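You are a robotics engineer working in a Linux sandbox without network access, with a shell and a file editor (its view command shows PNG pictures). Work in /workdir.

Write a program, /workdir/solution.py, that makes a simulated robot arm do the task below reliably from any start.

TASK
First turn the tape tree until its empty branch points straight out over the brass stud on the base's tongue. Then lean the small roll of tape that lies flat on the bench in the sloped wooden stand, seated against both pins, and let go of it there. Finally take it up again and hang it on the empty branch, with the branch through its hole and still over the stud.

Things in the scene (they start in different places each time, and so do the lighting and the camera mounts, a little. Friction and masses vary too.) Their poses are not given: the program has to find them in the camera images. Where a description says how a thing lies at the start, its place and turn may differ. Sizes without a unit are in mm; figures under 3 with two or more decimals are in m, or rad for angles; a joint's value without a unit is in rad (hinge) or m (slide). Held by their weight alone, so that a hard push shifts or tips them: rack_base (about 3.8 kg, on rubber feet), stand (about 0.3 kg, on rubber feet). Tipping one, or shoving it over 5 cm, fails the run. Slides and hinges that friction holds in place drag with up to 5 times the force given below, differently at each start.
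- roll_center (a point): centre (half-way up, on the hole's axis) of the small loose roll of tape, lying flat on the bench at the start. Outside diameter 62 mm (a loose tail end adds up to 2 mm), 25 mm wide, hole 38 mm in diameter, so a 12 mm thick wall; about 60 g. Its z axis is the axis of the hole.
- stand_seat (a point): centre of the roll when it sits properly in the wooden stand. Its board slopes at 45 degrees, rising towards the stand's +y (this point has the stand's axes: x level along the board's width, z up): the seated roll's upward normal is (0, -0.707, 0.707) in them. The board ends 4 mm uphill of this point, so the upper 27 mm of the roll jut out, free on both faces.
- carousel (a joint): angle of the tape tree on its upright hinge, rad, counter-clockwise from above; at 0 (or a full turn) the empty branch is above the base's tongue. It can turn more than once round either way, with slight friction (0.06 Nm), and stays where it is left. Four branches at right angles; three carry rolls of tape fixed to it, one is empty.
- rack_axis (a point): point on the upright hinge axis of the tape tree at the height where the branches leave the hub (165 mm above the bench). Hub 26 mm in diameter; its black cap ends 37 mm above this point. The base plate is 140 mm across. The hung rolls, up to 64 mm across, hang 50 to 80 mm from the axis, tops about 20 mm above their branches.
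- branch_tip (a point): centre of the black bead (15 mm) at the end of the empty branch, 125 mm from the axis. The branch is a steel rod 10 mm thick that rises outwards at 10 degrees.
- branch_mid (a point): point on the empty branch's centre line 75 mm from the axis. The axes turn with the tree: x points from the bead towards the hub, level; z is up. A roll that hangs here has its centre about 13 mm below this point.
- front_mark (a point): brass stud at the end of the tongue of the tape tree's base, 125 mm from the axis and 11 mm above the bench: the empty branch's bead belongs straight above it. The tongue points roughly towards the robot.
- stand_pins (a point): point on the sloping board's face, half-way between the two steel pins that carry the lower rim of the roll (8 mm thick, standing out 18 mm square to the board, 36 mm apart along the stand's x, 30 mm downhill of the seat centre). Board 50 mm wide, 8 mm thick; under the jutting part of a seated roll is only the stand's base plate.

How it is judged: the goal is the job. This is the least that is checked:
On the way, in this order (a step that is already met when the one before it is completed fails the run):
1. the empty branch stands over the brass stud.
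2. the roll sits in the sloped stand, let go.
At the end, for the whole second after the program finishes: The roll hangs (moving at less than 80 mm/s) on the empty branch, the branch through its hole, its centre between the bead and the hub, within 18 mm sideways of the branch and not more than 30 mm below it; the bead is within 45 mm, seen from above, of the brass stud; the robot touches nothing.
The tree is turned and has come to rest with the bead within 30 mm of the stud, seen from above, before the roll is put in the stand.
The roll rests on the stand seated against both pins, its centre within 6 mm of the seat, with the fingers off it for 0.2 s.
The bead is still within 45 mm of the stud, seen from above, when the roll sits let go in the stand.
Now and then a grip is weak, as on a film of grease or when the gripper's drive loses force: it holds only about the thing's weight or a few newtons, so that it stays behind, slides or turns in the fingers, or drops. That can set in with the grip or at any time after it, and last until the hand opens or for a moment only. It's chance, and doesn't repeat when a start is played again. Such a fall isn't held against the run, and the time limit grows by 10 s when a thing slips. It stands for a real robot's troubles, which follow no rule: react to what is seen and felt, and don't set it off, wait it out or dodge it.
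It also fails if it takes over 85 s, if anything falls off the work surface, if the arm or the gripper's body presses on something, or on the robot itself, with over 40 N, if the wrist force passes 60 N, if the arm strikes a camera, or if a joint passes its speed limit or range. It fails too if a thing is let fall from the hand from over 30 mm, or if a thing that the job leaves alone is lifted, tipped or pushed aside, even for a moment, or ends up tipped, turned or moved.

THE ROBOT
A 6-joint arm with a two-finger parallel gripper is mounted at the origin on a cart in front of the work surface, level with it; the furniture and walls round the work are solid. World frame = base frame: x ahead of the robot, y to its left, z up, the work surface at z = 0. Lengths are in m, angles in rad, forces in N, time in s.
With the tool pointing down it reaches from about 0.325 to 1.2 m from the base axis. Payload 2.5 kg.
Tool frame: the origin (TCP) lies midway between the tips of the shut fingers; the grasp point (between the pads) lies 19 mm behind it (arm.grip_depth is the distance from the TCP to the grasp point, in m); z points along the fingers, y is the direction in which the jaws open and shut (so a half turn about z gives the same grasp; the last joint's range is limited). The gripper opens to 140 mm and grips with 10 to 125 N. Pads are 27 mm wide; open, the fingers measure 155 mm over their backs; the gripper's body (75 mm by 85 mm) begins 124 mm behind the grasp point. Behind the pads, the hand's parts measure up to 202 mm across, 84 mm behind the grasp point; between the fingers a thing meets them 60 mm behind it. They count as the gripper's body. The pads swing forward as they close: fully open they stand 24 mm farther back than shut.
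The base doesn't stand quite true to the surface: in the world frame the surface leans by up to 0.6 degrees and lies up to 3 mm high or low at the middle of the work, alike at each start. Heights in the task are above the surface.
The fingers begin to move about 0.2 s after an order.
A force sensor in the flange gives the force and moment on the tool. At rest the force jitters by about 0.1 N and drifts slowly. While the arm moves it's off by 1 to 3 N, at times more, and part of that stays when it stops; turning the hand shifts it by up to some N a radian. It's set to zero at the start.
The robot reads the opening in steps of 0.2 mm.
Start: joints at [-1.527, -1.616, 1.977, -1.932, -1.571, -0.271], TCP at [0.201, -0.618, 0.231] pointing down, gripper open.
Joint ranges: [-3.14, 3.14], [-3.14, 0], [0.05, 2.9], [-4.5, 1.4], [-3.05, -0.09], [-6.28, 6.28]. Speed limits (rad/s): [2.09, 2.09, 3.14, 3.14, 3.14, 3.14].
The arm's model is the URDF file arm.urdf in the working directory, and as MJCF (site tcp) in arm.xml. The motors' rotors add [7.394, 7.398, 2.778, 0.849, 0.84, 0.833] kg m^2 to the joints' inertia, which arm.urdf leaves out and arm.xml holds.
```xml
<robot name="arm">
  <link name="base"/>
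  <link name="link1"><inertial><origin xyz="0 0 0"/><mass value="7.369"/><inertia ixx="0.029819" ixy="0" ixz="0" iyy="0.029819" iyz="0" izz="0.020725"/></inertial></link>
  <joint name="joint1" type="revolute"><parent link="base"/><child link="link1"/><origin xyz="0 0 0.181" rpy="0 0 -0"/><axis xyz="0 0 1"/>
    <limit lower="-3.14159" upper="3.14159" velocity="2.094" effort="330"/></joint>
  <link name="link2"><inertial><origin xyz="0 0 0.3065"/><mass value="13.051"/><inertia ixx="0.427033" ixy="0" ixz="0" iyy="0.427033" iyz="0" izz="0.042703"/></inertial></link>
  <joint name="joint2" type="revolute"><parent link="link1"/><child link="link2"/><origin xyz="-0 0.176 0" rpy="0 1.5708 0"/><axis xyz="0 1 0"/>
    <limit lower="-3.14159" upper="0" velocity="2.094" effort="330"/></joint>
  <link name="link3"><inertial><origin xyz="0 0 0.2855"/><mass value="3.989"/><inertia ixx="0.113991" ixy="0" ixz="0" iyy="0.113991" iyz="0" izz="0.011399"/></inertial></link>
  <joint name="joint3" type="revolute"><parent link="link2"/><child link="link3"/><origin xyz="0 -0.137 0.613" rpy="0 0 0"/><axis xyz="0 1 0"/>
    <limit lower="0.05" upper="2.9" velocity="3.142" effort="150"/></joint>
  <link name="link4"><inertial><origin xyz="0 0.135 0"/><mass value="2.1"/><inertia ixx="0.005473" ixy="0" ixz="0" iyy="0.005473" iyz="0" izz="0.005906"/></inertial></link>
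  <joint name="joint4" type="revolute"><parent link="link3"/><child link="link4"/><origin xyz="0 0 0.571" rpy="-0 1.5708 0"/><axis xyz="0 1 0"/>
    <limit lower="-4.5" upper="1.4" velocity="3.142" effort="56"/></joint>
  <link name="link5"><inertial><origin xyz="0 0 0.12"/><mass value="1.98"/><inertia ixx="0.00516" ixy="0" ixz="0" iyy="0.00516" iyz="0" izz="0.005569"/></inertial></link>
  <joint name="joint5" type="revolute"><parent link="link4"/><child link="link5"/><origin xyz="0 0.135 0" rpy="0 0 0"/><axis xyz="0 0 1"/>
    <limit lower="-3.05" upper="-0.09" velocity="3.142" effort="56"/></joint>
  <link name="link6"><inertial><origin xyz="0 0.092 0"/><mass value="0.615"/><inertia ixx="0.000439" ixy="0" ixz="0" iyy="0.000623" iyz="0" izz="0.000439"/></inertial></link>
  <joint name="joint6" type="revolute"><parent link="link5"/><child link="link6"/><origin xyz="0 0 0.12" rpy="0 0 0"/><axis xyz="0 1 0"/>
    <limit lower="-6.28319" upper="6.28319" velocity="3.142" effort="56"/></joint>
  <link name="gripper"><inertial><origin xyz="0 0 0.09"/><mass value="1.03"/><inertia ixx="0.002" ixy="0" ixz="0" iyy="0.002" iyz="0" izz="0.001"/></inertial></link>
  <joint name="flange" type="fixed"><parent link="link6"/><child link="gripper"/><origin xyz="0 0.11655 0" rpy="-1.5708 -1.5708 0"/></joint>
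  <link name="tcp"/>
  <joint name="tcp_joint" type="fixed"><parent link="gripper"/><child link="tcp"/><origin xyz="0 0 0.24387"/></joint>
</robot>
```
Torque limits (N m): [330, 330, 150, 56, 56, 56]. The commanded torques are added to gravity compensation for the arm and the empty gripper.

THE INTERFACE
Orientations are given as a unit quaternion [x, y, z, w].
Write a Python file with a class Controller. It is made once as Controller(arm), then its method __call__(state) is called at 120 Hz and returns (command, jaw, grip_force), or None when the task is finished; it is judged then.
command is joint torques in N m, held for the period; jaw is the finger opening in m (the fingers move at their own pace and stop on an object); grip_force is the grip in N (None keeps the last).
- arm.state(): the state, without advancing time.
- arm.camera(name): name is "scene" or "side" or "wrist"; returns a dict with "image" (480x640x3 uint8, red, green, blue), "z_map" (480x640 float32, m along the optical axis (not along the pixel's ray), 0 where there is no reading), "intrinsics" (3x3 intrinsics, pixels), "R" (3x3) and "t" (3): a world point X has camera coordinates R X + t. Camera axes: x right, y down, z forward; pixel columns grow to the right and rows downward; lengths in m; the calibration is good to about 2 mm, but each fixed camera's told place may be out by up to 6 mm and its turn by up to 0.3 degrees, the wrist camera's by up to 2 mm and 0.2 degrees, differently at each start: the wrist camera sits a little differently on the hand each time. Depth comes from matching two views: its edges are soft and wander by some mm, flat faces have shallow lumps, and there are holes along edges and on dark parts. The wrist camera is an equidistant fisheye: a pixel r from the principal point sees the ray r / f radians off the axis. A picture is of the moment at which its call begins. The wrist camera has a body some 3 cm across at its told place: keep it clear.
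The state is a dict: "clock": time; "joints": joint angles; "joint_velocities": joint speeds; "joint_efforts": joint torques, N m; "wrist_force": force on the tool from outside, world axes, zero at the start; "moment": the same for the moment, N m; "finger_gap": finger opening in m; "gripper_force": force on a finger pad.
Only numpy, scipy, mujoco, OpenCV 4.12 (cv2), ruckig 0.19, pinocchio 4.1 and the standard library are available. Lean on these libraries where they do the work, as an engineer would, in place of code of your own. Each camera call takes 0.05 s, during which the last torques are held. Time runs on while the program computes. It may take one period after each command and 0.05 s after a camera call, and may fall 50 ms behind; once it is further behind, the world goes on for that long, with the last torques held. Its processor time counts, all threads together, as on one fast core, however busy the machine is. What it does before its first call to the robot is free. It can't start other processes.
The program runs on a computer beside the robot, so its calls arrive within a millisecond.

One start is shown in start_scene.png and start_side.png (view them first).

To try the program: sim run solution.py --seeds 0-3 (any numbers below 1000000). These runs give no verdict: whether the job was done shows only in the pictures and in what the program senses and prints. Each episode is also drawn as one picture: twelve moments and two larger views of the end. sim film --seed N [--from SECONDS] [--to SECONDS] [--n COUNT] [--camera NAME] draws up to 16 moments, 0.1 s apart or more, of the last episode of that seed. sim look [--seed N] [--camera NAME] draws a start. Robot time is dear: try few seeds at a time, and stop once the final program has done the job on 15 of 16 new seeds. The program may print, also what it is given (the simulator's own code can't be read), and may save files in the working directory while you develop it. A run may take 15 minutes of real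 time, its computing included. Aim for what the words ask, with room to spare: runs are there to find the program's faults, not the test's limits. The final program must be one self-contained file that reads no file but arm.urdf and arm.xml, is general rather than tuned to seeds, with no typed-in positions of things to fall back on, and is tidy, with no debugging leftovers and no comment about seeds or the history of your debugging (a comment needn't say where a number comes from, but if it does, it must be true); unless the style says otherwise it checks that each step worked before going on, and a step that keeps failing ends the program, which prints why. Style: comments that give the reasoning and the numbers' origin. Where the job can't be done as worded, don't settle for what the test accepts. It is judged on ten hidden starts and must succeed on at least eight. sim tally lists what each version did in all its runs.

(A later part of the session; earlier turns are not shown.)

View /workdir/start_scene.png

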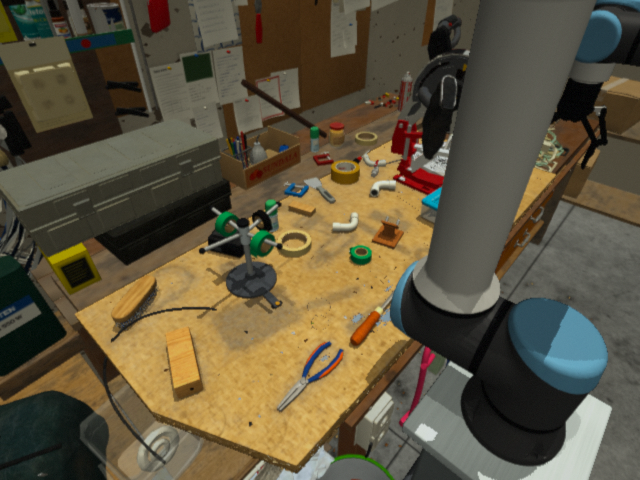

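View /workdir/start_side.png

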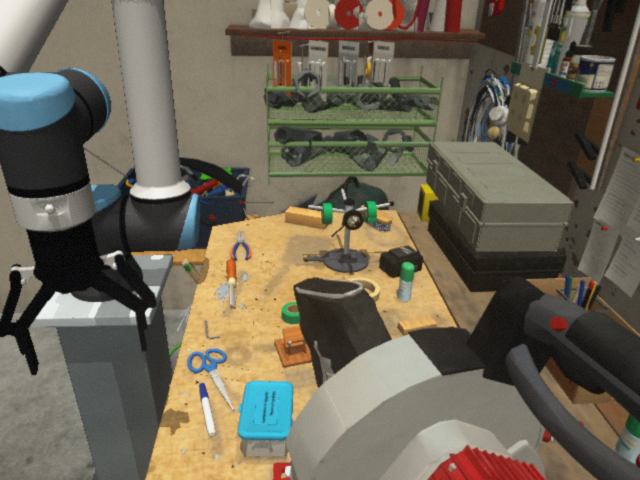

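```bash
cd /workdir; cat > solution.py <<'E'
"""Turn the tape tree, lean the loose roll in the stand, then hang it on the empty branch.

The tree is turned with the empty branch caged, not clamped, between the fingers, so an error in
the measured hinge axis cannot load the base. The roll is always held across its outside diameter:
that leaves the hole free, keeps the fingers beside the stand's narrower board, and lets the hand
lean at any angle about the jaw axis. The stand is where that lean is changed, from one that suits
a roll lying flat to one that suits a hanging roll.

Everything is measured with the wrist camera, the held roll too, so that the camera's mounting
error largely cancels between the roll and its target. The steps are generators that yield once
per control period. Units are m, rad, N and s.
"""
from dataclasses import dataclass
from functools import lru_cache

import cv2
import mujoco
import numpy as np
import ruckig
from scipy.interpolate import BPoly, CubicSpline
from scipy.optimize import least_squares
from scipy.spatial.transform import Rotation

cv2.setNumThreads(1)  # processor time is charged for all threads together

UP = np.array([0.0, 0.0, 1.0])
DEG = np.pi / 180

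# Sizes from the task description.
ROLL_RADIUS, ROLL_HALF_WIDTH, HOLE_RADIUS = 0.031, 0.0125, 0.019
HUB_HEIGHT, BRANCH_LENGTH, BRANCH_RISE, ROD_RADIUS = 0.165, 0.125, 10 * DEG, 0.005
HANG_RADIUS = 0.075
PIN_HALF_SPACING, PIN_LENGTH, PINS_TO_SEAT = 0.018, 0.018, 0.030
PAD_HALF_WIDTH, FULLY_OPEN = 0.0135, 0.140

# Measured in wrist camera pictures.
CORE_RADIUS = 0.0212  # where the green tape meets its cardboard core
BOARD_CENTRE_UPHILL = 0.018  # from the pins to the middle of the board's free face

# The part of the bench that is searched, as (x, y) corners, and the hand's post above it. From
# there the camera, turned towards the robot, sees all of it past the open fingers.
WORK_AREA = np.array([[0.25, -0.55], [0.90, 0.45]])
SURVEY_POINT = np.array([0.62, -0.08, 0.43])

ROLL_OPENING = 0.086  # 12 mm of room on each side of the roll
LOST_GAP = 0.054  # fingers this close are no longer on the roll's diameter
GRIP_FORCE = 40.0
STANDOFF = 0.09  # from here the camera sees the whole roll between the fingers
MAX_TILT = 50 * DEG  # of the hand from upright; keeps wrist and camera well above the bench
ATTEMPTS = 5


class StepFailed(Exception):
    """A step did not work; the message says why."""


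# ---------------------------------------------------------------------------------------------
# Geometry

def unit(v):
    return v / np.linalg.norm(v, axis=-1, keepdims=True)


def heading(angle):
    return np.array([np.cos(angle), np.sin(angle), 0.0])


def wrap(angle):
    return (angle + np.pi) % (2 * np.pi) - np.pi


def square_to(v, axis):
    """The unit vector nearest to v that is square to axis."""
    return unit(v - axis * (v @ axis))


def in_work_area(points):
    (x0, y0), (x1, y1) = WORK_AREA
    x, y = points[..., 0], points[..., 1]
    return (x > x0) & (x < x1) & (y > y0) & (y < y1)


def thinned(rows, count):
    return rows[::max(1, len(rows) // count)]


def pad_setback(gap):
    """How far the pad tips stand behind the TCP: a 100 mm link's swing, 24 mm when fully open."""
    return 0.1 - np.sqrt(0.1 ** 2 - (gap / 2 - 0.005) ** 2)


@dataclass
class Pose:
    """A tool pose: TCP position and axes (as columns)."""
    p: np.ndarray
    R: np.ndarray

    @staticmethod
    def leaning(p, yaw, lean=0.0):
        """Fingers down, camera (tool +x) on the side of yaw, hand leaning towards that side."""
        return Pose(p, Rotation.from_euler("xyz", [np.pi, lean, yaw]).as_matrix())

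    def moved(self, offset):
        return Pose(self.p + offset, self.R)

    def backed(self, distance):
        return self.moved(-distance * self.R[:, 2])

    def local(self, points):
        return (points - self.p) @ self.R

    @property
    def tilt(self):
        return np.arccos(np.clip(-self.R[2, 2], -1, 1))


@dataclass
class Roll:
    centre: np.ndarray
    axis: np.ndarray

    def in_tool(self, pose):
        return Roll(pose.local(self.centre), self.axis @ pose.R)

    def in_world(self, pose):
        return Roll(pose.p + pose.R @ self.centre, pose.R @ self.axis)

    def cylindrical(self, points):
        """Distances of points from the axis and along it."""
        offset = points - self.centre
        along = offset @ self.axis
        return np.linalg.norm(offset - along[:, None] * self.axis, axis=1), along

    def distance(self, points):
        """Signed distance of points from the ring's surface."""
        radial, along = self.cylindrical(points)
        a = np.maximum(radial - ROLL_RADIUS, HOLE_RADIUS - radial)
        b = np.abs(along) - ROLL_HALF_WIDTH
        return np.hypot(np.maximum(a, 0), np.maximum(b, 0)) + np.minimum(np.maximum(a, b), 0)

    def misfit(self, other):
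        """Distance between the centres and angle between the axes."""
        return (np.linalg.norm(self.centre - other.centre),
                np.arccos(min(1.0, abs(self.axis @ other.axis))))


@dataclass
class Tree:
    hub: np.ndarray  # where the branches leave the hinge axis
    angle: float  # world heading of the empty branch

    def branch_point(self, radius, quarter=0):
        return self.hub + radius * (heading(self.angle + quarter * np.pi / 2)
                                    + np.tan(BRANCH_RISE) * UP)

    @property
    def outward(self):
        return unit(self.branch_point(1.0) - self.hub)

    @property
    def across(self):
        return heading(self.angle + np.pi / 2)

    def branch_coordinates(self, points):
        """For each point the nearest branch, and its place out along, beside and above that."""
        offset = points - self.hub
        bearing = np.arctan2(offset[:, 1], offset[:, 0]) - self.angle
        quarter = np.round(bearing / (np.pi / 2)).astype(int)
        bearing = bearing - quarter * np.pi / 2
        radius = np.hypot(offset[:, 0], offset[:, 1])
        out = radius * np.cos(bearing)
        return quarter % 4, out, radius * np.sin(bearing), offset[:, 2] - out * np.tan(BRANCH_RISE)

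    def outline(self):
        """Points on the post, the branches and the three fixed rolls, to keep clear of."""
        circle = np.arange(0, 2 * np.pi, np.pi / 8)
        points = [self.hub + 0.014 * heading(a) + z * UP
                  for a in circle[::2] for z in np.arange(-0.143, 0.04, 0.01)]
        for quarter in range(4):
            points += [self.branch_point(r, quarter) + ROD_RADIUS * UP
                       for r in np.arange(0.02, 0.135, 0.008)]
            side = heading(self.angle + (quarter + 1) * np.pi / 2)
            if quarter:
                points += [self.branch_point(r, quarter) - 0.012 * UP
                           + 0.032 * (np.cos(a) * side + np.sin(a) * UP)
                           for r in (0.050, 0.065, 0.080) for a in circle]
        return np.array(points)


@dataclass
class Stand:
    pins: np.ndarray  # on the board's face, between the pins
    yaw: float  # world heading of the stand's +y

    @property
    def axes(self):
        """Columns: across the board, uphill, and the board's upward normal."""
        y = heading(self.yaw)
        return np.column_stack([np.cross(y, UP), unit(y + UP), unit(UP - y)])

    @property
    def seat(self):
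        return Roll(self.pins + self.axes @ [0, PINS_TO_SEAT, ROLL_HALF_WIDTH], self.axes[:, 2])


# ---------------------------------------------------------------------------------------------
# Perception

@lru_cache
def pixel_rays(fx, fy, cx, cy, fisheye):
    """Every pixel's ray in camera axes, scaled to unit depth."""
    row, column = np.mgrid[0:480, 0:640]
    x, y = (column - cx) / fx, (row - cy) / fy
    angle = np.hypot(x, y) + 1e-9
    scale = np.tan(angle) / angle if fisheye else 1.0
    return np.dstack([x * scale, y * scale, np.ones_like(x)]).astype(np.float32)


class View:
    """One picture as world points. Giving the tool's pose marks it as the wrist camera's."""

    def __init__(self, shot, tool=None, side_error=0.0):
        K, R, depth = shot["intrinsics"], shot["R"], shot["z_map"]
        self.eye = -R.T @ shot["t"]
        if tool is not None:
            self.eye = self.eye - side_error * tool.R[:, 1]
        rays = pixel_rays(K[0, 0], K[1, 1], K[0, 2], K[1, 2], tool is not None)
        self.rays = cv2.transform(rays, R.T)
        self.points = self.rays * depth[..., None] + self.eye.astype(np.float32)
        self.hsv = cv2.cvtColor(cv2.blur(shot["image"], (3, 3)), cv2.COLOR_RGB2HSV)

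        # Soft edges smear points between a thing and its background: drop steep steps in depth.
        kernel = np.ones((3, 3), np.uint8)
        step = cv2.dilate(depth, kernel) - cv2.erode(np.where(depth > 0, depth, 9), kernel)
        self.solid = (depth > 0) & (step < 0.025 * depth)
        if tool is not None:
            # The hand is black, and none of it is deeper than the TCP's 0.235 m from the camera.
            hand = (self.hsv[..., 2] < 40) & (depth > 0) & (depth < 0.24)
            self.solid &= cv2.dilate(hand.astype(np.uint8), kernel, iterations=3) == 0

    def coloured(self, low, high):
        return cv2.inRange(self.hsv, low, high) > 0

    def green(self):
        return self.coloured((50, 75, 25), (95, 255, 255))

    def on_plane(self, rays, point, normal):
        return self.eye + rays * (((point - self.eye) @ normal) / (rays @ normal))[:, None]


class Bench:
    """The work surface, as a plane fitted to the points near z = 0."""

    def __init__(self, view):
        points = thinned(view.points[view.solid], 10000).astype(float)
        points = points[in_work_area(points)]
        self.plane = np.zeros(3)
        for band in (0.010, 0.004, 0.002):
            near = points[np.abs(self.height(points)) < band]
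            self.plane = np.linalg.lstsq(np.c_[near[:, :2], np.ones(len(near))], near[:, 2])[0]

    def height(self, points):
        a, b, c = map(float, self.plane)
        return points[..., 2] - a * points[..., 0] - b * points[..., 1] - c


def blobs(mask, least):
    """Pixel indices of each connected part of the mask that has at least so many pixels."""
    count, labels, stats, _ = cv2.connectedComponentsWithStats(mask.astype(np.uint8))
    for label in range(1, count):
        x, y, width, height, area = stats[label]
        if area >= least:
            rows, columns = np.nonzero(labels[y:y + height, x:x + width] == label)
            yield rows + y, columns + x


def find_tree(view, bench):
    """Find the cross of branches in a wide view, by template matching in a plan of that height."""
    cell, half = 0.004, 38
    points = view.points[view.solid & (np.abs(bench.height(view.points) - 0.18) < 0.03)]
    points = points[in_work_area(points)]
    plan = np.zeros(np.ceil(np.diff(WORK_AREA, axis=0)[0] / cell).astype(int) + 1, np.float32)
    plan[tuple(((points[:, :2] - WORK_AREA[0]) / cell).astype(int).T)] = 1
    x, y = np.mgrid[-half:half + 1, -half:half + 1] * cell
    matches = []
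    for angle in np.arange(0, 90, 5) * DEG:
        a, b = x * np.cos(angle) + y * np.sin(angle), y * np.cos(angle) - x * np.sin(angle)
        cross = (np.minimum(abs(a), abs(b)) < 0.007) & (np.hypot(a, b) < BRANCH_LENGTH + 0.008)
        # A small penalty off the cross keeps large flat tops from matching.
        template = np.where(cross, 1.0, -0.15).astype(np.float32)
        score = cv2.filter2D(plan, -1, template, borderType=cv2.BORDER_CONSTANT)
        matches.append((score.max(), angle, np.unravel_index(score.argmax(), score.shape)))
    _, angle, place = max(matches)
    hub = np.append(WORK_AREA[0] + (np.array(place) + 0.5) * cell, HUB_HEIGHT)
    return fit_tree(view, Tree(hub, angle))


def fit_tree(view, tree):
    """Refine the tree's pose on the bare stretches of rod inside and outside the hung rolls."""
    near = view.solid & (np.abs(view.points[..., 2] - tree.hub[2] - 0.015) < 0.03)
    # The visible side of a round rod lies, on average, pi/4 of its radius before the centre line.
    points = view.points[near] + unit(view.rays[near]) * ROD_RADIUS * np.pi / 4
    for band in (0.016, 0.010, 0.008):
        quarter, out, side, above = tree.branch_coordinates(points)
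        bare = ((out > 0.022) & (out < 0.042)) | ((out > 0.092) & (out < 0.116))
        use = bare & (np.abs(side) < band) & (np.abs(above) < band)
        if np.count_nonzero(np.bincount(quarter[use], minlength=4) > 8) < 3:
            raise StepFailed("the tree's branches are not where they were expected")
        angle = tree.angle + quarter[use] * np.pi / 2
        dx, dy, turn = np.linalg.lstsq(np.c_[-np.sin(angle), np.cos(angle), out[use]], side[use])[0]
        tree = Tree(tree.hub + [dx, dy, np.median(above[use])], tree.angle + turn)
    return tree


def name_empty_branch(view, tree):
    """The same tree with its angle on the branch that has nothing standing out beside its rod."""
    points = view.points[view.solid & (np.abs(view.points[..., 2] - tree.hub[2]) < 0.04)]
    quarter, out, side, _ = tree.branch_coordinates(points)
    roll = (out > 0.045) & (out < 0.085) & (np.abs(side) > 0.012) & (np.abs(side) < 0.034)
    counts = np.bincount(quarter[roll], minlength=4)
    fewest, second = np.sort(counts)[:2]
    if fewest > 0.3 * second or second < 20:
        raise StepFailed("cannot tell which branch is empty")
    return Tree(tree.hub, tree.angle + counts.argmin() * np.pi / 2)


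def find_stud(views, bench, tree):
    """World heading of the stud from the hinge axis.

    The grey tongue gives the direction even if a branch hides the stud; the brass refines it.
    """
    to_robot = np.arctan2(-tree.hub[1], -tree.hub[0])
    tongue, brass = [], []
    for view in views:
        low = view.solid & (np.abs(bench.height(view.points) - 0.0105) < 0.006)
        offset, hsv = view.points[low] - tree.hub, view.hsv[low]
        radius = np.hypot(offset[:, 0], offset[:, 1])
        bearing = wrap(np.arctan2(offset[:, 1], offset[:, 0]) - to_robot)
        front = np.abs(bearing) < 75 * DEG
        tongue.append(bearing[front & (np.abs(radius - 0.105) < 0.025) & (hsv[:, 1] < 80)])
        brass.append(bearing[front & (np.abs(radius - BRANCH_LENGTH) < 0.008)
                             & (np.abs(hsv[:, 0] - 22.0) < 10) & (hsv[:, 1] > 100)])
    tongue, brass = np.concatenate(tongue), np.concatenate(brass)
    if len(tongue) < 30:
        raise StepFailed("cannot see the tongue of the tree's base")
    trials = np.arange(-70, 71) * DEG
    best = trials[(np.abs(tongue - trials[:, None]) < 6 * DEG).sum(axis=1).argmax()]
    best = tongue[np.abs(tongue - best) < 8 * DEG].mean()
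    brass = brass[np.abs(brass - best) < 6 * DEG]
    return to_robot + (np.median(brass) if len(brass) >= 15 else best)


def find_stand(view, bench):
    """Find the stand in a wide view: a small red-brown face at 45 degrees, 45 to 70 mm up."""
    mask = (view.solid & view.coloured((3, 70, 20), (18, 255, 255)) & in_work_area(view.points)
            & (np.abs(bench.height(view.points) - 0.0575) < 0.0125))
    found = []
    for pixels in blobs(mask, 60):
        points = face = view.points[pixels].astype(float)
        for _ in range(3):
            middle = face.mean(axis=0)
            normal = np.linalg.eigh(np.cov(face.T))[1][:, 0]
            off_plane = np.abs((points - middle) @ normal)
            face = points[off_plane <= np.percentile(off_plane, 80)]
        normal = normal * np.sign(normal[2])
        stand = Stand(middle, np.arctan2(-normal[1], -normal[0]))
        width = np.ptp(points @ stand.axes[:, 0])
        # Mismatch in slope and in the board's 50 mm width, each as a share of what is tolerated.
        mismatch = max(abs(np.arccos(normal[2]) - 45 * DEG) / (20 * DEG), abs(width - 0.05) / 0.02)
        stand.pins = middle - BOARD_CENTRE_UPHILL * stand.axes[:, 1]
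        found.append((mismatch, stand))
    mismatch, stand = min(found, key=lambda item: item[0], default=(np.inf, None))
    if mismatch > 1:
        raise StepFailed("cannot find the stand")
    return stand


def fit_stand(view, stand):
    """Refine the stand in a close view: the board's plane from depth, the pins from colour."""
    points = view.points[view.solid & (np.abs(view.points[..., 2] - stand.pins[2] - 0.012) < 0.02)]
    grey = view.rays[view.coloured((0, 0, 45), (180, 80, 255))]
    for reach in (0.015, 0.012, 0.012):
        across, _, normal = stand.axes.T
        x, uphill, above = ((points - stand.pins) @ stand.axes).T
        board = (np.abs(x) < 0.02) & (np.abs(uphill - 0.02) < 0.009) & (np.abs(above) < 0.008)
        if board.sum() < 100:
            raise StepFailed("cannot see the stand's board")
        face = stand.pins + np.median(above[board]) * normal
        # A pin's outline is centred on the middle of its length.
        spots = view.on_plane(grey, face + normal * PIN_LENGTH / 2, normal) - normal * PIN_LENGTH / 2
        pins = [spots[np.linalg.norm(spots - face - side * across, axis=1) < reach]
                for side in (-PIN_HALF_SPACING, PIN_HALF_SPACING)]
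        if min(map(len, pins)) < 20:
            raise StepFailed("cannot see both of the stand's pins")
        left, right = (pin.mean(axis=0) for pin in pins)
        span = right - left
        stand = Stand((left + right) / 2, np.arctan2(span[0], -span[1]))
    if abs(np.linalg.norm(span) - 2 * PIN_HALF_SPACING) > 0.004:
        raise StepFailed("what looked like the stand's pins has the wrong spacing")
    return stand


def fit_roll(view, guess, reach=0.02):
    """Fit the ring to the green within reach of a guess; return it and the share that fits.

    Depth fixes the faces and the outer wall. The edge between tape and core, which is sharp in
    the colour picture, fixes the centre within the face whenever that is turned to the camera.
    """
    green = view.green()
    points = view.points[green & view.solid].astype(float)
    points = thinned(points[guess.distance(points) < reach], 400)
    if len(points) < 60:
        return guess, 0.0
    edge = cv2.morphologyEx(green.astype(np.uint8), cv2.MORPH_GRADIENT, np.ones((3, 3), np.uint8))
    edge_rays = view.rays[(edge > 0) & (view.hsv[..., 2] > 40)].astype(float)

    def off_core(roll, rays):
        normal = roll.axis * np.sign((view.eye - roll.centre) @ roll.axis)
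        spots = view.on_plane(rays, roll.centre + ROLL_HALF_WIDTH * normal, normal)
        return roll.cylindrical(spots)[0] - CORE_RADIUS

    def refined(start, rays):
        tangents = np.linalg.svd(start.axis[None])[2][1:] / ROLL_RADIUS

        def varied(x):
            return Roll(start.centre + x[:3], unit(start.axis + x[3:] @ tangents))

        def residuals(x):
            roll = varied(x)
            return np.concatenate([roll.distance(points), off_core(roll, rays)])

        return varied(least_squares(residuals, np.zeros(5), loss="soft_l1", f_scale=0.001,
                                    x_scale=0.005, ftol=1e-3, max_nfev=15).x)

    roll = refined(guess, edge_rays[:0])
    if abs(unit(view.eye - roll.centre) @ roll.axis) > 0.3:
        for band in (0.005, 0.0025):
            roll = refined(roll, thinned(edge_rays[np.abs(off_core(roll, edge_rays)) < band], 200))
    return roll, np.mean(np.abs(roll.distance(points)) < 0.0025)


def refit_roll(view, centre, axes):
    """Fit the roll near a centre from several starting axes, until one fits well."""
    best = (None, 0.0)
    for axis in axes:
        best = max(best, fit_roll(view, Roll(centre, axis)), key=lambda fit: fit[1])
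        if best[1] > 0.9:
            break
    return best


def find_roll(view, bench):
    """Find the loose roll, however it lies: the roll-sized green thing below the tree's rolls."""
    low = view.solid & view.green() & (bench.height(view.points) < 0.11) & in_work_area(view.points)
    joined = cv2.dilate(low.astype(np.uint8), np.ones((5, 5), np.uint8))
    best = (None, 0.0)
    for pixels in blobs(joined, 200):
        points = view.points[pixels][low[pixels]].astype(float)
        if len(points) < 100:
            continue
        axes = np.linalg.eigh(np.cov(points.T))[1].T
        if 0.040 < np.ptp(points @ axes[2]) < 0.080:
            centre = points.mean(axis=0) + 0.012 * unit(points[0] - view.eye)
            best = max(best, refit_roll(view, centre, [UP, axes[0], axes[1]]),
                       key=lambda fit: fit[1])
    return best[0] if best[1] > 0.7 else None


def roll_on_branch(view, tree):
    """Whether a roll hangs on the once empty branch, with the rod through its hole."""
    points = view.points[view.solid & view.green()]
    quarter, out, side, above = tree.branch_coordinates(points)
    there = (quarter == 0) & (out < 0.135) & (np.abs(side) < 0.035) & (np.abs(above + 0.01) < 0.04)
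    if there.sum() < 100:
        return False
    radius = np.median(out[there])
    guess = Roll(tree.branch_point(radius) - (HOLE_RADIUS - ROD_RADIUS) * UP, tree.outward)
    roll, share = fit_roll(view, guess, reach=0.012)
    _, out, side, above = tree.branch_coordinates(roll.centre[None])
    return bool(share > 0.6 and out[0] < BRANCH_LENGTH - 0.01
                and np.hypot(side[0], above[0]) < HOLE_RADIUS)


def voxels(points, size, least):
    """One point for each cube that holds enough of them, which also drops stray readings."""
    keys = np.floor(points / size).astype(np.int64) @ [1 << 40, 1 << 20, 1]
    _, first, counts = np.unique(keys, return_index=True, return_counts=True)
    return points[first[counts >= least]]


# ---------------------------------------------------------------------------------------------
# The arm

class Model:
    """Kinematics and dynamics from arm.xml, without gravity, which the robot compensates."""

    def __init__(self):
        self.model = mujoco.MjModel.from_xml_path("arm.xml")
        self.model.opt.gravity[:] = 0
        self.data = mujoco.MjData(self.model)

    def pose(self, q):
        self.data.qpos[:] = q
        mujoco.mj_kinematics(self.model, self.data)
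        return Pose(self.data.site_xpos[0].copy(), self.data.site_xmat[0].reshape(3, 3).copy())

    def solve(self, target, q):
        """Newton's method from q; None if it does not converge within the joint ranges."""
        q, jacobian, error, quat = q.copy(), np.zeros((6, 6)), np.zeros(6), np.zeros(4)
        for _ in range(30):
            pose = self.pose(q)
            error[:3] = target.p - pose.p
            mujoco.mju_mat2Quat(quat, (target.R @ pose.R.T).ravel())
            mujoco.mju_quat2Vel(error[3:], quat, 1.0)
            if np.abs(error).max() < 1e-6:
                low, high = self.model.jnt_range.T
                return q if np.all((q > low + 0.15) & (q < high - 0.15)) else None
            mujoco.mj_comPos(self.model, self.data)
            mujoco.mj_jacSite(self.model, self.data, jacobian[:3], jacobian[3:], 0)
            step = np.linalg.solve(jacobian, error)
            q += step / max(1.0, np.abs(step).max() / 0.5)
        return None

    def reach(self, target, near, spin=0.0):
        """Elbow-up joints for any target, with the last joint as near to near's as leaves room
        for a further spin of the hand (counter-clockwise from above)."""
        bearing = np.arctan2(target.p[1], target.p[0])
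        # With the fingers down the hand's yaw is joint 1 minus joint 6.
        yaw = np.arctan2(target.R[1, 1], target.R[0, 1]) + np.pi / 2
        seed = np.array([bearing - 0.3, -1.7, 2.1, -2.0, -np.pi / 2, wrap(bearing - 0.3 - yaw)])
        q = self.solve(target, seed)
        if q is not None:
            options = [a for a in q[5] + 2 * np.pi * np.arange(-1, 2)
                       if max(abs(a), abs(a - spin)) < 5.6]
            q[5] = min(options, key=lambda a: abs(a - near[5]))
        return q

    def wrist_spheres(self, q):
        """Centres of spheres that cover the wrist links and the near half of the forearm."""
        flange = self.pose(q).backed(0.25).p
        elbow, *wrist = self.data.xanchor[2:]
        return np.array([flange, (flange + wrist[2]) / 2, *wrist,
                         0.8 * wrist[0] + 0.2 * elbow, 0.6 * wrist[0] + 0.4 * elbow])

    def torques(self, q, velocity, acceleration):
        self.data.qpos[:], self.data.qvel[:], self.data.qacc[:] = q, velocity, acceleration
        self.model.opt.disableflags = mujoco.mjtDisableBit.mjDSBL_CONSTRAINT
        mujoco.mj_inverse(self.model, self.data)
        return self.data.qfrc_inverse.copy()


def crowding(model, q, gap, obstacles, held=None):
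    """Cost of the arm's nearness to obstacle points: 0 with room to spare, inf if too near."""
    pose = model.pose(q)
    # The hand stays outside the circle that the robot's own base and shoulder take up.
    if min(np.hypot(*pose.p[:2]), np.hypot(*pose.backed(0.25).p[:2])) < 0.29:
        return np.inf
    local = pose.local(obstacles)
    local = local[np.abs(local - [0, 0, -0.11]).max(axis=1) < 0.19]
    mirrored = np.c_[local[:, 0], np.abs(local[:, 1]), local[:, 2]]
    tip, half = -pad_setback(gap), gap / 2
    # Boxes in tool axes, from the description and the wrist camera's view of the hand, each with
    # the least and the comfortable clearance: pads, finger links, body, camera.
    boxes = [(mirrored, (-0.0135, 0.028, tip - 0.07), (0.0135, half + 0.009, tip), 0.002, 0.015),
             (mirrored, (-0.02, 0, -0.18), (0.02, max(half + 0.032, 0.066), tip - 0.065), 0.006, 0.03),
             (mirrored, (-0.04, 0, -0.26), (0.04, 0.045, -0.143), 0.008, 0.03),
             (local, (0.04, -0.008, -0.245), (0.097, 0.033, -0.203), 0.012, 0.04)]
    margins = []
    for points, low, high, least, wanted in boxes:
        outside = np.maximum(np.maximum(low - points, points - high), 0)
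        margins.append((np.linalg.norm(outside, axis=1).min(initial=1.0), least, wanted))
    tall = obstacles[obstacles[:, 2] > 0.1]
    spheres = np.linalg.norm(tall - model.wrist_spheres(q)[:, None], axis=2) - 0.065
    margins.append((spheres.min(initial=1.0), 0.01, 0.05))
    if held is not None:
        margins.append((held.distance(local).min(initial=1.0), 0.005, 0.02))
    if any(distance < least for distance, least, _ in margins):
        return np.inf
    return sum(max(0.0, 1 - distance / wanted) ** 2 for distance, _, wanted in margins)


def grasp_pose(roll, jaw_axis, lean, bench):
    """Grip across the diameter, the hand leaning from the roll's axis; the camera sees the face."""
    y = square_to(jaw_axis, roll.axis)
    z = -np.cos(lean) * roll.axis - np.sin(lean) * np.cross(y, roll.axis)
    pose = Pose(roll.centre + 0.016 * z, np.column_stack([np.cross(y, z), y, z]))
    # Rise until the pads' corners clear the bench by 4 mm, twice the camera's mounting error.
    corners = np.array([[a * PAD_HALF_WIDTH, b * ROLL_OPENING / 2, -pad_setback(2 * ROLL_RADIUS)]
                        for a in (-1, 1) for b in (-1, 1)])
    return pose.moved(max(0.0, 0.004 - bench.height(pose.p + corners @ pose.R.T).min()) * UP)


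def placing_poses(held, target, across):
    """Tool poses that bring the held roll to target, either face up, with the jaws along across."""
    def frame(y, axis):
        return np.column_stack([y, np.cross(axis, y), axis])

    for face in (held.axis, -held.axis):
        for y in (across, -across):
            R = frame(y, target.axis) @ frame(square_to(np.array([0, 1.0, 0]), face), face).T
            pose = Pose(target.centre - R @ held.centre, R)
            if pose.tilt < MAX_TILT:
                yield pose


class Controller:
    BANDWIDTH = 30.0  # rad/s of the joint servo, a twenty-fifth of the control rate
    JOINT_SPEEDS = 0.7 * np.array([2.09, 2.09, 3.14, 3.14, 3.14, 3.14])
    JOINT_ACCELERATIONS = np.array([3.0, 3.0, 4.0, 6.0, 6.0, 8.0])
    TORQUE_LIMITS = 0.6 * np.array([330, 330, 150, 56, 56, 56])  # the rest is left for gravity

    def __init__(self, arm):
        self.arm, self.model = arm, Model()
        self.state = arm.state()
        self.q = self.state["joints"].copy()
        self.velocity, self.acceleration, self.integral = np.zeros((3, 6))
        self.coasting = False
        self.jaw = FULLY_OPEN
        self.force = self.state["wrist_force"].copy()
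        self.side_error = 0.0  # of the wrist camera along the jaw axis, found at the first grip
        self.bench = self.tree = self.stud = self.stand = self.roll = None
        self.held = None  # the roll in tool axes, while it is in the hand
        self.tall = self.clutter = self.obstacles = np.zeros((0, 3))
        self.steps = self.job()

    def __call__(self, state):
        self.state = state
        self.force += 0.3 * (state["wrist_force"] - self.force)
        try:
            next(self.steps)
        except StopIteration:
            return None
        except StepFailed as failure:
            self.say(f"giving up: {failure}")
            return None
        return self.servo(state["joints"], state["joint_velocities"]), self.jaw, GRIP_FORCE

    def servo(self, q, velocity):
        """Computed torque with PID feedback; the integral takes up friction and the roll's weight."""
        w, error = self.BANDWIDTH, self.q - q
        if self.coasting:
            return self.model.torques(q, np.zeros(6), self.integral)
        self.integral = np.clip(self.integral + 5 * w * w * error / 120, -1.5, 1.5)
        feedback = w * w * error + 1.8 * w * (self.velocity - velocity) + self.integral
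        torques = self.model.torques(q, velocity, self.acceleration + feedback)
        return np.clip(torques, -self.TORQUE_LIMITS, self.TORQUE_LIMITS)

    def say(self, text):
        print(f"{self.state['clock']:5.1f} s  {text}")

    @property
    def pose(self):
        return self.model.pose(self.q)

    # ----- Motion

    def wait(self, duration):
        end = self.state["clock"] + duration
        while self.state["clock"] < end:
            yield

    def coast(self):
        """Send one command without feedback noise, fit to be held during a picture or a long fit."""
        self.coasting = True
        yield
        self.coasting = False

    def follow(self, path, speed, force_limit):
        """Run a joint path, given over 0..1, with the TCP no faster than speed.

        Stop and return False if the wrist force changes by force_limit; stop and raise if the
        roll leaves the fingers.
        """
        samples = np.linspace(0, 1, 17)
        places = np.array([self.model.pose(q).p for q in path(samples)])
        length = 16 * np.linalg.norm(np.diff(places, axis=0), axis=1).max() + 1e-4
        slope = np.abs(path(samples, 1)).max(axis=0) + 1e-4
        bend = np.abs(path(samples, 2)).max(axis=0) + 1e-4
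        plan = ruckig.InputParameter(1)
        plan.current_position, plan.target_position = [0.0], [1.0]
        plan.max_velocity = [min(speed / length, (self.JOINT_SPEEDS / slope).min(),
                                 np.sqrt(self.JOINT_ACCELERATIONS / bend).min())]
        plan.max_acceleration = [min(1.5 / length, (self.JOINT_ACCELERATIONS / slope).min())]
        plan.max_jerk = [8 * plan.max_acceleration[0]]
        timing = ruckig.Trajectory(1)
        ruckig.Ruckig(1).calculate(plan, timing)
        yield
        start, resting_force = self.state["clock"], self.force.copy()
        touched = lost = False
        while True:
            elapsed = self.state["clock"] - start
            (s,), (rate,), (change,) = timing.at_time(min(elapsed, timing.duration))
            self.q, self.velocity = path(s), path(s, 1) * rate
            self.acceleration = path(s, 2) * rate ** 2 + path(s, 1) * change
            if elapsed >= timing.duration:
                break
            if not (touched or lost):
                touched = np.linalg.norm(self.force - resting_force) > force_limit
                lost = self.held is not None and self.state["finger_gap"] < LOST_GAP
                if touched or lost:
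                    plan.control_interface = ruckig.ControlInterface.Velocity
                    plan.current_position, plan.current_velocity = [s], [rate]
                    plan.current_acceleration = [change]
                    plan.max_jerk = [4 * plan.max_jerk[0]]
                    ruckig.Ruckig(1).calculate(plan, timing)
                    start = self.state["clock"]
            yield
        if lost:
            raise StepFailed("the roll slipped out of the fingers")
        return not touched

    def trace(self, poses, speed, force_limit):
        """Pass through tool poses that are evenly spaced after the present one."""
        joints = [self.q]
        for pose in poses:
            joints.append(self.model.solve(pose, joints[-1]))
            if joints[-1] is None:
                raise StepFailed("a move leaves the arm's range")
        path = CubicSpline(np.linspace(0, 1, len(joints)), joints)
        return (yield from self.follow(path, speed, force_limit))

    def line(self, target, speed=0.25, force_limit=10.0):
        start = self.pose
        turn = Rotation.from_matrix(target.R @ start.R.T).as_rotvec()
        poses = [Pose(start.p + s * (target.p - start.p),
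                      Rotation.from_rotvec(s * turn).as_matrix() @ start.R)
                 for s in np.linspace(0, 1, 6)[1:]]
        return (yield from self.trace(poses, speed, force_limit))

    def travel(self, target, spin=0.0):
        """Free move on a Bezier curve in joint space, bowed up or towards the robot as needed."""
        goal = self.model.reach(target, self.q, spin)
        if goal is None:
            raise StepFailed("a pose is out of reach")
        gap = 2 * ROLL_RADIUS if self.held else max(self.jaw, self.state["finger_gap"])
        ends, routes = ((self.pose, self.q), (target, goal)), []
        for rise, pull in ((0, 0), (0.06, 0), (0, 0.08), (0.14, 0), (0.1, 0.1), (0.25, 0), (0.35, 0.05)):
            inner = [self.model.solve(pose.moved(rise * UP - pull * unit(pose.p * [1, 1, 0])), q)
                     for pose, q in ends]
            if inner[0] is None or inner[1] is None:
                continue
            # Each inner control point also goes a third of the way, so that no bow means a line.
            third = (goal - self.q) / 3 * (1.0 if rise < 0.2 else 0.0)
            points = np.array([self.q, inner[0] + third, inner[1] - third, goal])
            path = BPoly(points[:, None], [0, 1])
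            count = 4 + int(np.abs(goal - self.q)[:3].max() / 0.06 + abs(goal - self.q)[5] / 0.5)
            cost = 0.0
            for q in path(np.linspace(0, 1, count + 2)[1:-1]):
                cost = max(cost, crowding(self.model, q, gap, self.obstacles, self.held))
                yield
                if cost == np.inf:
                    break
            routes.append((cost + rise + pull, path))
            if cost < 0.15:
                break
        cost, path = min(routes, key=lambda route: route[0], default=(np.inf, None))
        if cost == np.inf:
            raise StepFailed("no clear way for the hand")
        # Turning the hand alone shifts the force reading by several newtons.
        if not (yield from self.follow(path, 0.5 if self.held else 0.7, 20.0)):
            raise StepFailed("the hand ran into something")

    def set_jaw(self, opening):
        """Order an opening and wait until the fingers have arrived or stopped on something."""
        self.jaw = opening
        yield from self.wait(0.3)
        for _ in range(15):
            gap = self.state["finger_gap"]
            yield from self.wait(0.08)
            if abs(self.state["finger_gap"] - gap) < 0.0005:
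                break

    def pose_cost(self, poses, gap):
        """How crowded and how far away a short run of tool poses is."""
        q = self.model.reach(poses[0], self.q)
        if q is None:
            return np.inf
        cost = 0.03 * abs(q[5] - self.q[5])
        for pose in poses:
            q = self.model.solve(pose, q)
            if q is None:
                return np.inf
            cost += crowding(self.model, q, gap, self.obstacles)
            if cost == np.inf:
                break
        return cost

    # ----- Looking

    def look(self):
        yield from self.wait(0.1)
        yield from self.coast()
        tool = self.model.pose(self.arm.state()["joints"])
        view = View(self.arm.camera("wrist"), tool, self.side_error)
        yield
        yield from self.coast()
        return view

    def note_tall_things(self):
        """Map what stands higher than the tree, such as the saw, which the wrist camera misses.

        At the start the arm is folded away to the side, all of it short of x = 0.38.
        """
        yield from self.coast()
        view = View(self.arm.camera("scene"))
        points = view.points[view.solid]
        points = points[(points[:, 0] > 0.38) & (points[:, 0] < 1.2) & (np.abs(points[:, 1]) < 0.9)]
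        self.tall = self.obstacles = voxels(points[points[:, 2] > 0.23], 0.02, 2)

    def survey(self):
        """Look over the whole work area and note the clutter; return the view."""
        self.jaw = FULLY_OPEN
        target = Pose.leaning(SURVEY_POINT, np.pi)
        yield from self.travel(target)
        view = yield from self.look()
        self.bench = Bench(view)
        points = view.points[view.solid & (self.bench.height(view.points) > 0.006)]
        points = points[(points[:, 0] > WORK_AREA[0, 0]) & (np.abs(points[:, 1]) < 0.7)]
        self.clutter = voxels(points, 0.007, 2)
        yield from self.coast()
        return view

    def update_obstacles(self):
        """Clutter as seen, but the tree as it stands now and without the loose roll."""
        points = self.clutter
        keep = (np.linalg.norm((points - self.tree.hub)[:, :2], axis=1) > 0.15) | (points[:, 2] < 0.11)
        if self.roll is not None:
            keep &= self.roll.distance(points) > 0.008
        self.clutter = points[keep]
        self.obstacles = np.vstack([self.tall, self.clutter, self.tree.outline()])

    def look_at_tree(self, yaw):
        """Measure the tree from above, the camera 60 mm off its axis on the side of yaw."""
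        self.jaw = FULLY_OPEN
        yield from self.travel(Pose.leaning(self.tree.hub - 0.016 * heading(yaw) + 0.1 * UP, yaw))
        view = yield from self.look()
        self.tree = fit_tree(view, self.tree)
        self.update_obstacles()
        return view

    def look_at_stand(self):
        """Measure the stand from its pins' side, as the hand will stand when it places the roll."""
        self.jaw = FULLY_OPEN
        poses = [Pose.leaning(self.stand.seat.centre, self.stand.yaw + np.pi, lean * DEG).backed(0.06)
                 for lean in (15, 5, -5, -15)]
        yield from self.travel(min(poses, key=lambda pose: self.pose_cost([pose], FULLY_OPEN)
                                   - 0.3 * pose.R[2, 0] * -1))
        self.stand = fit_stand((yield from self.look()), self.stand)

    def look_at_roll(self, expected):
        view = yield from self.look()
        sideways = np.cross(self.pose.R[:, 1], expected.axis)
        axes = [expected.axis, unit(expected.axis + sideways), unit(expected.axis - sideways)]
        roll, share = refit_roll(view, expected.centre, axes)
        if share < 0.7:
            raise StepFailed("the roll is not where it was expected")
        return Roll(roll.centre, roll.axis * np.sign(roll.axis @ expected.axis))

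    def look_in_hand(self):
        """Measure the held roll, and return how far it has shifted and turned since last time."""
        before = self.held
        held = (yield from self.look_at_roll(before.in_world(self.pose))).in_tool(self.pose)
        if self.state["finger_gap"] < LOST_GAP or abs(held.centre[1]) > 0.008:
            raise StepFailed("the roll is not between the fingers")
        # Flat pads keep the roll's axis square to the jaw axis.
        self.held = Roll(held.centre, unit(held.axis * [1, 0, 1]))
        return self.held.misfit(before)

    # ----- The steps

    def job(self):
        yield from self.note_tall_things()
        yield from self.attempt("finding the things", self.find_things)
        yield from self.attempt("turning the tree", self.turn_tree)
        yield from self.attempt("seating the roll", self.seat_roll)
        yield from self.attempt("hanging the roll", self.hang_roll)

    def attempt(self, name, step):
        """Run a step until its own check passes, getting free and looking afresh in between."""
        for count in range(ATTEMPTS):
            try:
                if count and self.stud is not None:
                    yield from self.recover()
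                yield from step()
                self.say(f"{name}: done")
                return
            except StepFailed as failure:
                reason = failure
                self.say(f"{name}: {reason}")
        raise StepFailed(f"{name} failed {ATTEMPTS} times, the last because {reason}")

    def recover(self):
        """Empty the hand, back away, and find the tree and the roll again."""
        if self.held is not None and self.state["finger_gap"] > LOST_GAP:
            yield from self.set_down()
        self.held = None
        yield from self.set_jaw(ROLL_OPENING)
        if self.pose.p[2] < 0.24:
            yield from self.line(self.pose.backed(0.07), force_limit=20.0)
        view = yield from self.survey()
        found = find_tree(view, self.bench)
        quarters = np.round((self.tree.angle - found.angle) / (np.pi / 2))
        self.tree = Tree(found.hub, found.angle + quarters * np.pi / 2)
        yield from self.coast()
        self.roll = find_roll(view, self.bench)
        self.update_obstacles()

    def set_down(self):
        """Lower a roll that cannot be used as it is held onto the nearest free patch of bench."""
        pose = self.pose
        roll = self.held.in_world(pose)
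        upright = abs(roll.axis[2])
        reach_down = ROLL_HALF_WIDTH * upright + ROLL_RADIUS * np.sqrt(1 - upright ** 2)
        above = pose.moved(max(0.0, 0.12 - pose.p[2]) * UP)
        yield from self.line(above, force_limit=20.0)
        drop = (self.bench.height(self.held.in_world(above).centre) - reach_down) * UP
        shifts = [np.array([x, y, 0]) for x in np.arange(-0.12, 0.13, 0.04)
                  for y in np.arange(-0.24, 0.25, 0.04)]
        for shift in sorted(shifts, key=np.linalg.norm):
            centre = roll.centre + shift
            over, down = above.moved(shift), above.moved(shift - drop)
            free = np.linalg.norm((self.obstacles - centre)[:, :2], axis=1).min() > 0.065
            yield
            if free and centre[0] > 0.38 and self.pose_cost([over, down], ROLL_OPENING) < 1:
                yield from self.travel(over)
                yield from self.line(down.moved(0.015 * UP), 0.15)
                yield from self.line(down, 0.03, 3.0)
                return
        raise StepFailed("no free place to set the roll down")

    def find_things(self):
        wide = yield from self.survey()
        self.tree = find_tree(wide, self.bench)
        yield from self.coast()
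        self.stand = find_stand(wide, self.bench)
        self.roll = find_roll(wide, self.bench)
        self.update_obstacles()
        close = yield from self.look_at_tree(np.pi)
        self.tree = name_empty_branch(close, self.tree)
        self.stud = find_stud([wide, close], self.bench, self.tree)
        self.update_obstacles()

    def bead_error(self):
        return BRANCH_LENGTH * abs(wrap(self.stud - self.tree.angle))

    def turn_tree(self):
        """Cage the empty branch, walk it round to the stud, and check it from above."""
        radius, cage = 0.09, 2 * ROD_RADIUS + 0.003
        turn = wrap(self.stud - self.tree.angle)
        # Friction makes the rod trail against one pad, so the hand goes further by that slack.
        sweep = turn + np.sign(turn) * (cage / 2 - ROD_RADIUS) / radius
        side = 0.0 if self.pose.R[:, 0] @ heading(self.tree.angle) > -0.7 else np.pi

        def straddle(angle):
            rod = Tree(self.tree.hub, angle).branch_point(radius)
            return Pose.leaning(rod - 0.016 * UP, angle + side)

        self.jaw = 0.045
        yield from self.travel(straddle(self.tree.angle).backed(0.06), spin=sweep)
        if not (yield from self.line(straddle(self.tree.angle), 0.15, 6.0)):
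            raise StepFailed("a finger landed on the branch")
        yield from self.set_jaw(cage)
        arc = [straddle(self.tree.angle + s * sweep) for s in np.linspace(0, 1, 17)[1:]]
        if not (yield from self.trace(arc, 0.14, 20.0)):
            raise StepFailed("the tree jammed")
        self.tree = Tree(self.tree.hub, self.stud)
        self.update_obstacles()
        yield from self.wait(0.1)
        yield from self.set_jaw(0.045)
        yield from self.line(self.pose.backed(0.06))
        view = yield from self.look_at_tree(self.stud + side)
        self.tree = name_empty_branch(view, self.tree)
        self.say(f"bead {1000 * self.bead_error():.1f} mm from the stud")
        if self.bead_error() > 0.008:
            raise StepFailed("the bead is not over the stud")

    def stand_route(self, held):
        """Cost and poses (above the seat, seated) for the best way to seat the held roll."""
        routes = [[pose.moved(0.04 * UP), pose]
                  for pose in placing_poses(held, self.stand.seat, self.stand.axes[:, 0])]
        return self.best_route(routes)

    def branch_route(self, held):
        """Cost and poses (before the bead, threaded) for the best way to hang the held roll."""
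        target = Roll(self.tree.branch_point(HANG_RADIUS), self.tree.outward)
        # The start leaves 17 mm between the roll's face and the 15 mm bead.
        run = BRANCH_LENGTH - HANG_RADIUS + 0.0075 + ROLL_HALF_WIDTH + 0.017
        routes = [[pose.moved(run * self.tree.outward), pose]
                  for pose in placing_poses(held, target, self.tree.across)]
        return self.best_route(routes)

    def best_route(self, routes):
        costs = [(self.pose_cost(poses, ROLL_OPENING) + 0.5 * poses[1].tilt ** 2, poses)
                 for poses in routes]
        return min(costs, key=lambda item: item[0], default=(np.inf, None))

    def plan_grasp(self, route):
        """The (face, jaw axis, lean) with most room both at the roll and at the route's end."""
        best, onward = (np.inf, None), {}
        for face in (self.roll.axis, -self.roll.axis):
            roll = Roll(self.roll.centre, face)
            level = unit(np.cross(UP, face) + [1e-9, 0, 0])
            for lean in np.arange(20, 91, 10) * DEG:
                for spin in np.arange(0, 360, 15) * DEG:
                    jaw_axis = np.cos(spin) * level + np.sin(spin) * np.cross(face, level)
                    back = np.cos(lean) * face + np.sin(lean) * np.cross(jaw_axis, face)
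                    if abs(jaw_axis[2]) > 0.35 or back[2] < np.cos(MAX_TILT):
                        continue
                    pose = grasp_pose(roll, jaw_axis, lean, self.bench)
                    if lean not in onward:
                        onward[lean] = route(roll.in_tool(pose))[0]
                        yield
                    cost = onward[lean] + 0.5 * pose.tilt ** 2 + 2 * abs(jaw_axis[2])
                    if cost < best[0]:
                        cost += self.pose_cost([pose.backed(d) for d in (0, 0.04, STANDOFF)], ROLL_OPENING)
                        best = min(best, (cost, (face, jaw_axis, lean)), key=lambda item: item[0])
                        yield
        return best[1]

    def pick(self, face, jaw_axis, lean):
        """Measure the roll from close by, grip it, lift it and see how it sits in the hand."""
        self.jaw = ROLL_OPENING
        roll = Roll(self.roll.centre, face)
        yield from self.travel(grasp_pose(roll, jaw_axis, lean, self.bench).backed(STANDOFF))
        self.roll = yield from self.look_at_roll(roll)
        shift, turn = self.roll.misfit(roll)
        if shift > 0.012 or turn > 15 * DEG:
            raise StepFailed("the roll has moved")
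        pose = grasp_pose(self.roll, jaw_axis, lean, self.bench)
        if not (yield from self.line(pose, 0.15, 6.0)):
            raise StepFailed("a finger landed on something beside the roll")
        yield from self.set_jaw(0.04)
        if abs(self.state["finger_gap"] - 2 * ROLL_RADIUS) > 0.005:
            raise StepFailed("the fingers did not close on the roll's diameter")
        self.held = self.roll.in_tool(pose)
        yield from self.line(pose.backed(0.02), 0.1)
        yield from self.line(self.pose.backed(0.05))
        shift, turn = yield from self.look_in_hand()
        self.say(f"gripped; the roll moved {1000 * shift:.1f} mm and {turn / DEG:.0f} deg on lifting")
        # The fingers centre the roll, so what is seen off centre is the camera's mounting error.
        self.side_error += self.held.centre[1]

    def bring(self, route):
        """Carry the roll to the start of a route; return its end once the roll sits still in the hand."""
        for _ in range(4):
            cost, poses = route(self.held)
            if cost == np.inf:
                raise StepFailed("the roll has turned too far in the fingers")
            yield from self.travel(poses[0])
            shift, turn = yield from self.look_in_hand()
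            if shift < 0.002 and turn < 5 * DEG:
                return route(self.held)[1] or poses
            self.say(f"the roll slid {1000 * shift:.1f} mm and {turn / DEG:.0f} deg in the fingers")
        raise StepFailed("the roll keeps sliding in the fingers")

    def release(self):
        self.held = None
        yield from self.set_jaw(ROLL_OPENING)
        yield from self.line(self.pose.backed(STANDOFF))

    def seat_roll(self):
        if self.roll is None:
            raise StepFailed("the roll is nowhere to be seen")
        if self.roll.misfit(self.stand.seat)[0] > 0.07:
            yield from self.look_at_stand()
        grasp = yield from self.plan_grasp(self.stand_route)
        if grasp is None:
            raise StepFailed("no room to grip the roll")
        yield from self.pick(*grasp)
        _, seated = yield from self.bring(self.stand_route)
        # Board and pins form an upright V: lowering straight down, by feel, meets both.
        if not (yield from self.line(seated.moved(0.006 * UP), 0.1, 5.0)):
            raise StepFailed("the roll met the stand too early")
        yield from self.wait(0.15)
        yield from self.line(seated.moved(-0.002 * UP), 0.008, 1.5)
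        self.say(f"stopped {1000 * (self.pose.p[2] - seated.p[2]):.1f} mm above the seat")
        yield from self.release()
        self.roll = yield from self.look_at_roll(self.stand.seat)
        shift, turn = self.roll.misfit(self.stand.seat)
        self.say(f"roll {1000 * shift:.1f} mm and {turn / DEG:.0f} deg from the seat")
        if shift > 0.004 or turn > 12 * DEG:
            raise StepFailed("the roll does not sit against the pins")

    def hang_roll(self):
        if self.roll is not None:
            if self.bead_error() > 0.015:
                yield from self.turn_tree()
            grasp = yield from self.plan_grasp(self.branch_route)
            if grasp is None:
                # A roll that lies flat again needs the stand to change the grip once more.
                yield from self.seat_roll()
                grasp = yield from self.plan_grasp(self.branch_route)
            if grasp is None:
                raise StepFailed("no room to grip the roll in the stand")
            yield from self.pick(*grasp)
            before, threaded = yield from self.bring(self.branch_route)
            if not (yield from self.line(threaded, 0.08, 4.0)):
                yield from self.line(before, 0.08, 20.0)
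                raise StepFailed("the roll caught on the branch")
            # Lower by feel until the rod carries the roll, so that it is not dropped.
            yield from self.wait(0.15)
            slack = HOLE_RADIUS - ROD_RADIUS
            yield from self.line(threaded.moved(-(slack + 0.002) * UP), 0.015, 1.5)
            self.say(f"lowered {1000 * (threaded.p[2] - self.pose.p[2]):.1f} mm")
            yield from self.release()
        view = yield from self.look_at_tree(self.stud)
        if not roll_on_branch(view, self.tree):
            raise StepFailed("the roll is not on the branch")
        self.say(f"bead {1000 * self.bead_error():.1f} mm from the stud")
        if self.bead_error() > 0.03:
            raise StepFailed("the tree has turned away from the stud")
E
cat > t1.py <<'E'
from solution import *
import pickle,time
np.set_printoptions(precision=4,suppress=True)
def T(n,f,*a):
    t=time.time();r=f(*a);print(n,'%.0fms'%((time.time()-t)*1e3),r);return r
for s in (0,1):
    p,_=pickle.load(open(f'd/w{s}.pkl','rb'))
    V=[T('view',View,c,Pose(*c['tool'])) for c in p]
    b=T('bench',Bench,V[0]);t=T('tree',find_tree,V[0],b);t=T('fit',fit_tree,V[1],t);t=T('empty',name_empty_branch,V[1],t)
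    T('stud',find_stud,V[:2],b,t);T('stud',find_stud,V[:1],b,t);T('stud',find_stud,V[1:2],b,t)
    st=T('stand',find_stand,V[0],b);T('fs',fit_stand,V[3],st);T('fs',fit_stand,V[2],st)
    r=T('roll',find_roll,V[0],b)
    for v in V[1:]:T('fr',fit_roll,v,r)
    T('on',roll_on_branch,V[1],t)
    for k in (1,2,3):T('on',roll_on_branch,V[1],Tree(t.hub,t.angle+k*np.pi/2))
E
python3 t1.py
```

```text
view 26ms <solution.View object at 0x7fdc34b456a0>
view 12ms <solution.View object at 0x7fdc5a669090>
view 6ms <solution.View object at 0x7fdc34bfdbd0>
view 6ms <solution.View object at 0x7fdc357e6b10>
view 6ms <solution.View object at 0x7fdc357e6fd0>
bench 6ms <solution.Bench object at 0x7fdc42fb41a0>
tree 42ms Tree(hub=array([0.5803, 0.1135, 0.1644]), angle=np.float64(1.233869072945453))
fit 3ms Tree(hub=array([0.5809, 0.114 , 0.165 ]), angle=np.float64(1.2378019704366103))
empty 1ms Tree(hub=array([0.5809, 0.114 , 0.165 ]), angle=np.float64(1.2378019704366103))
stud 5ms -3.440724003714155
stud 2ms -3.4301488971606964
stud 2ms -3.4453328928671856
stand 4ms Stand(pins=array([ 0.5547, -0.1931,  0.0417]), yaw=np.float64(2.226760686194865))
fs 19ms Stand(pins=array([ 0.5546, -0.1914,  0.0399]), yaw=np.float64(2.2205569884249514))
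fs 26ms Stand(pins=array([ 0.5538, -0.1917,  0.0407]), yaw=np.float64(2.2285791079366186))
roll 49ms Roll(centre=array([ 0.5405, -0.0617,  0.0107]), axis=array([0.0056, 0.0012, 1.    ]))
fr 8ms (Roll(centre=array([ 0.5402, -0.0613,  0.0112]), axis=array([ 0.005 , -0.0078,  1.    ])), np.float64(0.9976580796252927))
fr 13ms (Roll(centre=array([ 0.5388, -0.0577,  0.0107]), axis=array([0.0016, 0.0054, 1.    ])), np.float64(0.9975))
fr 10ms (Roll(centre=array([ 0.5376, -0.0582,  0.0108]), axis=array([0.0046, 0.0136, 0.9999])), np.float64(1.0))
fr 10ms (Roll(centre=array([ 0.5381, -0.0584,  0.0109]), axis=array([0.0053, 0.0216, 0.9998])), np.float64(0.9976190476190476))
on 1ms False
on 6ms True
on 1ms False
on 12ms True
view 7ms <solution.View object at 0x7fdc34be1a30>
view 9ms <solution.View object at 0x7fdc357ab9b0>
view 10ms <solution.View object at 0x7fdc357abac0>
view 13ms <solution.View object at 0x7fdc34b4ed50>
view 17ms <solution.View object at 0x7fdc34b4ee50>
bench 5ms <solution.Bench object at 0x7fdc5a669090>
tree 44ms Tree(hub=array([0.5683, 0.1983, 0.166 ]), angle=np.float64(1.1135225810458902))
fit 4ms Tree(hub=array([0.5675, 0.1991, 0.1655]), angle=np.float64(1.111807126999364))
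empty 1ms Tree(hub=array([0.5675, 0.1991, 0.1655]), angle=np.float64(5.824196107384053))
stud 4ms -2.871604943614243
stud 2ms -2.8645904069593655
stud 2ms -2.8751732495081077
stand 4ms Stand(pins=array([ 0.5311, -0.381 ,  0.0434]), yaw=np.float64(1.7286442927027081))
fs 15ms Stand(pins=array([ 0.5312, -0.3783,  0.0423]), yaw=np.float64(1.724404797889962))
Traceback (most recent call last):
  File "/workdir/t1.py", line 11, in <module>
    st=T('stand',find_stand,V[0],b);T('fs',fit_stand,V[3],st);T('fs',fit_stand,V[2],st)
                                                              ~^^^^^^^^^^^^^^^^^^^^^^^^
  File "/workdir/t1.py", line 5, in T
    t=time.time();r=f(*a);print(n,'%.0fms'%((time.time()-t)*1e3),r);return r
                    ~^^^^
  File "/workdir/solution.py", line 387, in fit_stand
    raise StepFailed("cannot see the stand's board")
solution.StepFailed: cannot see the stand's board
```

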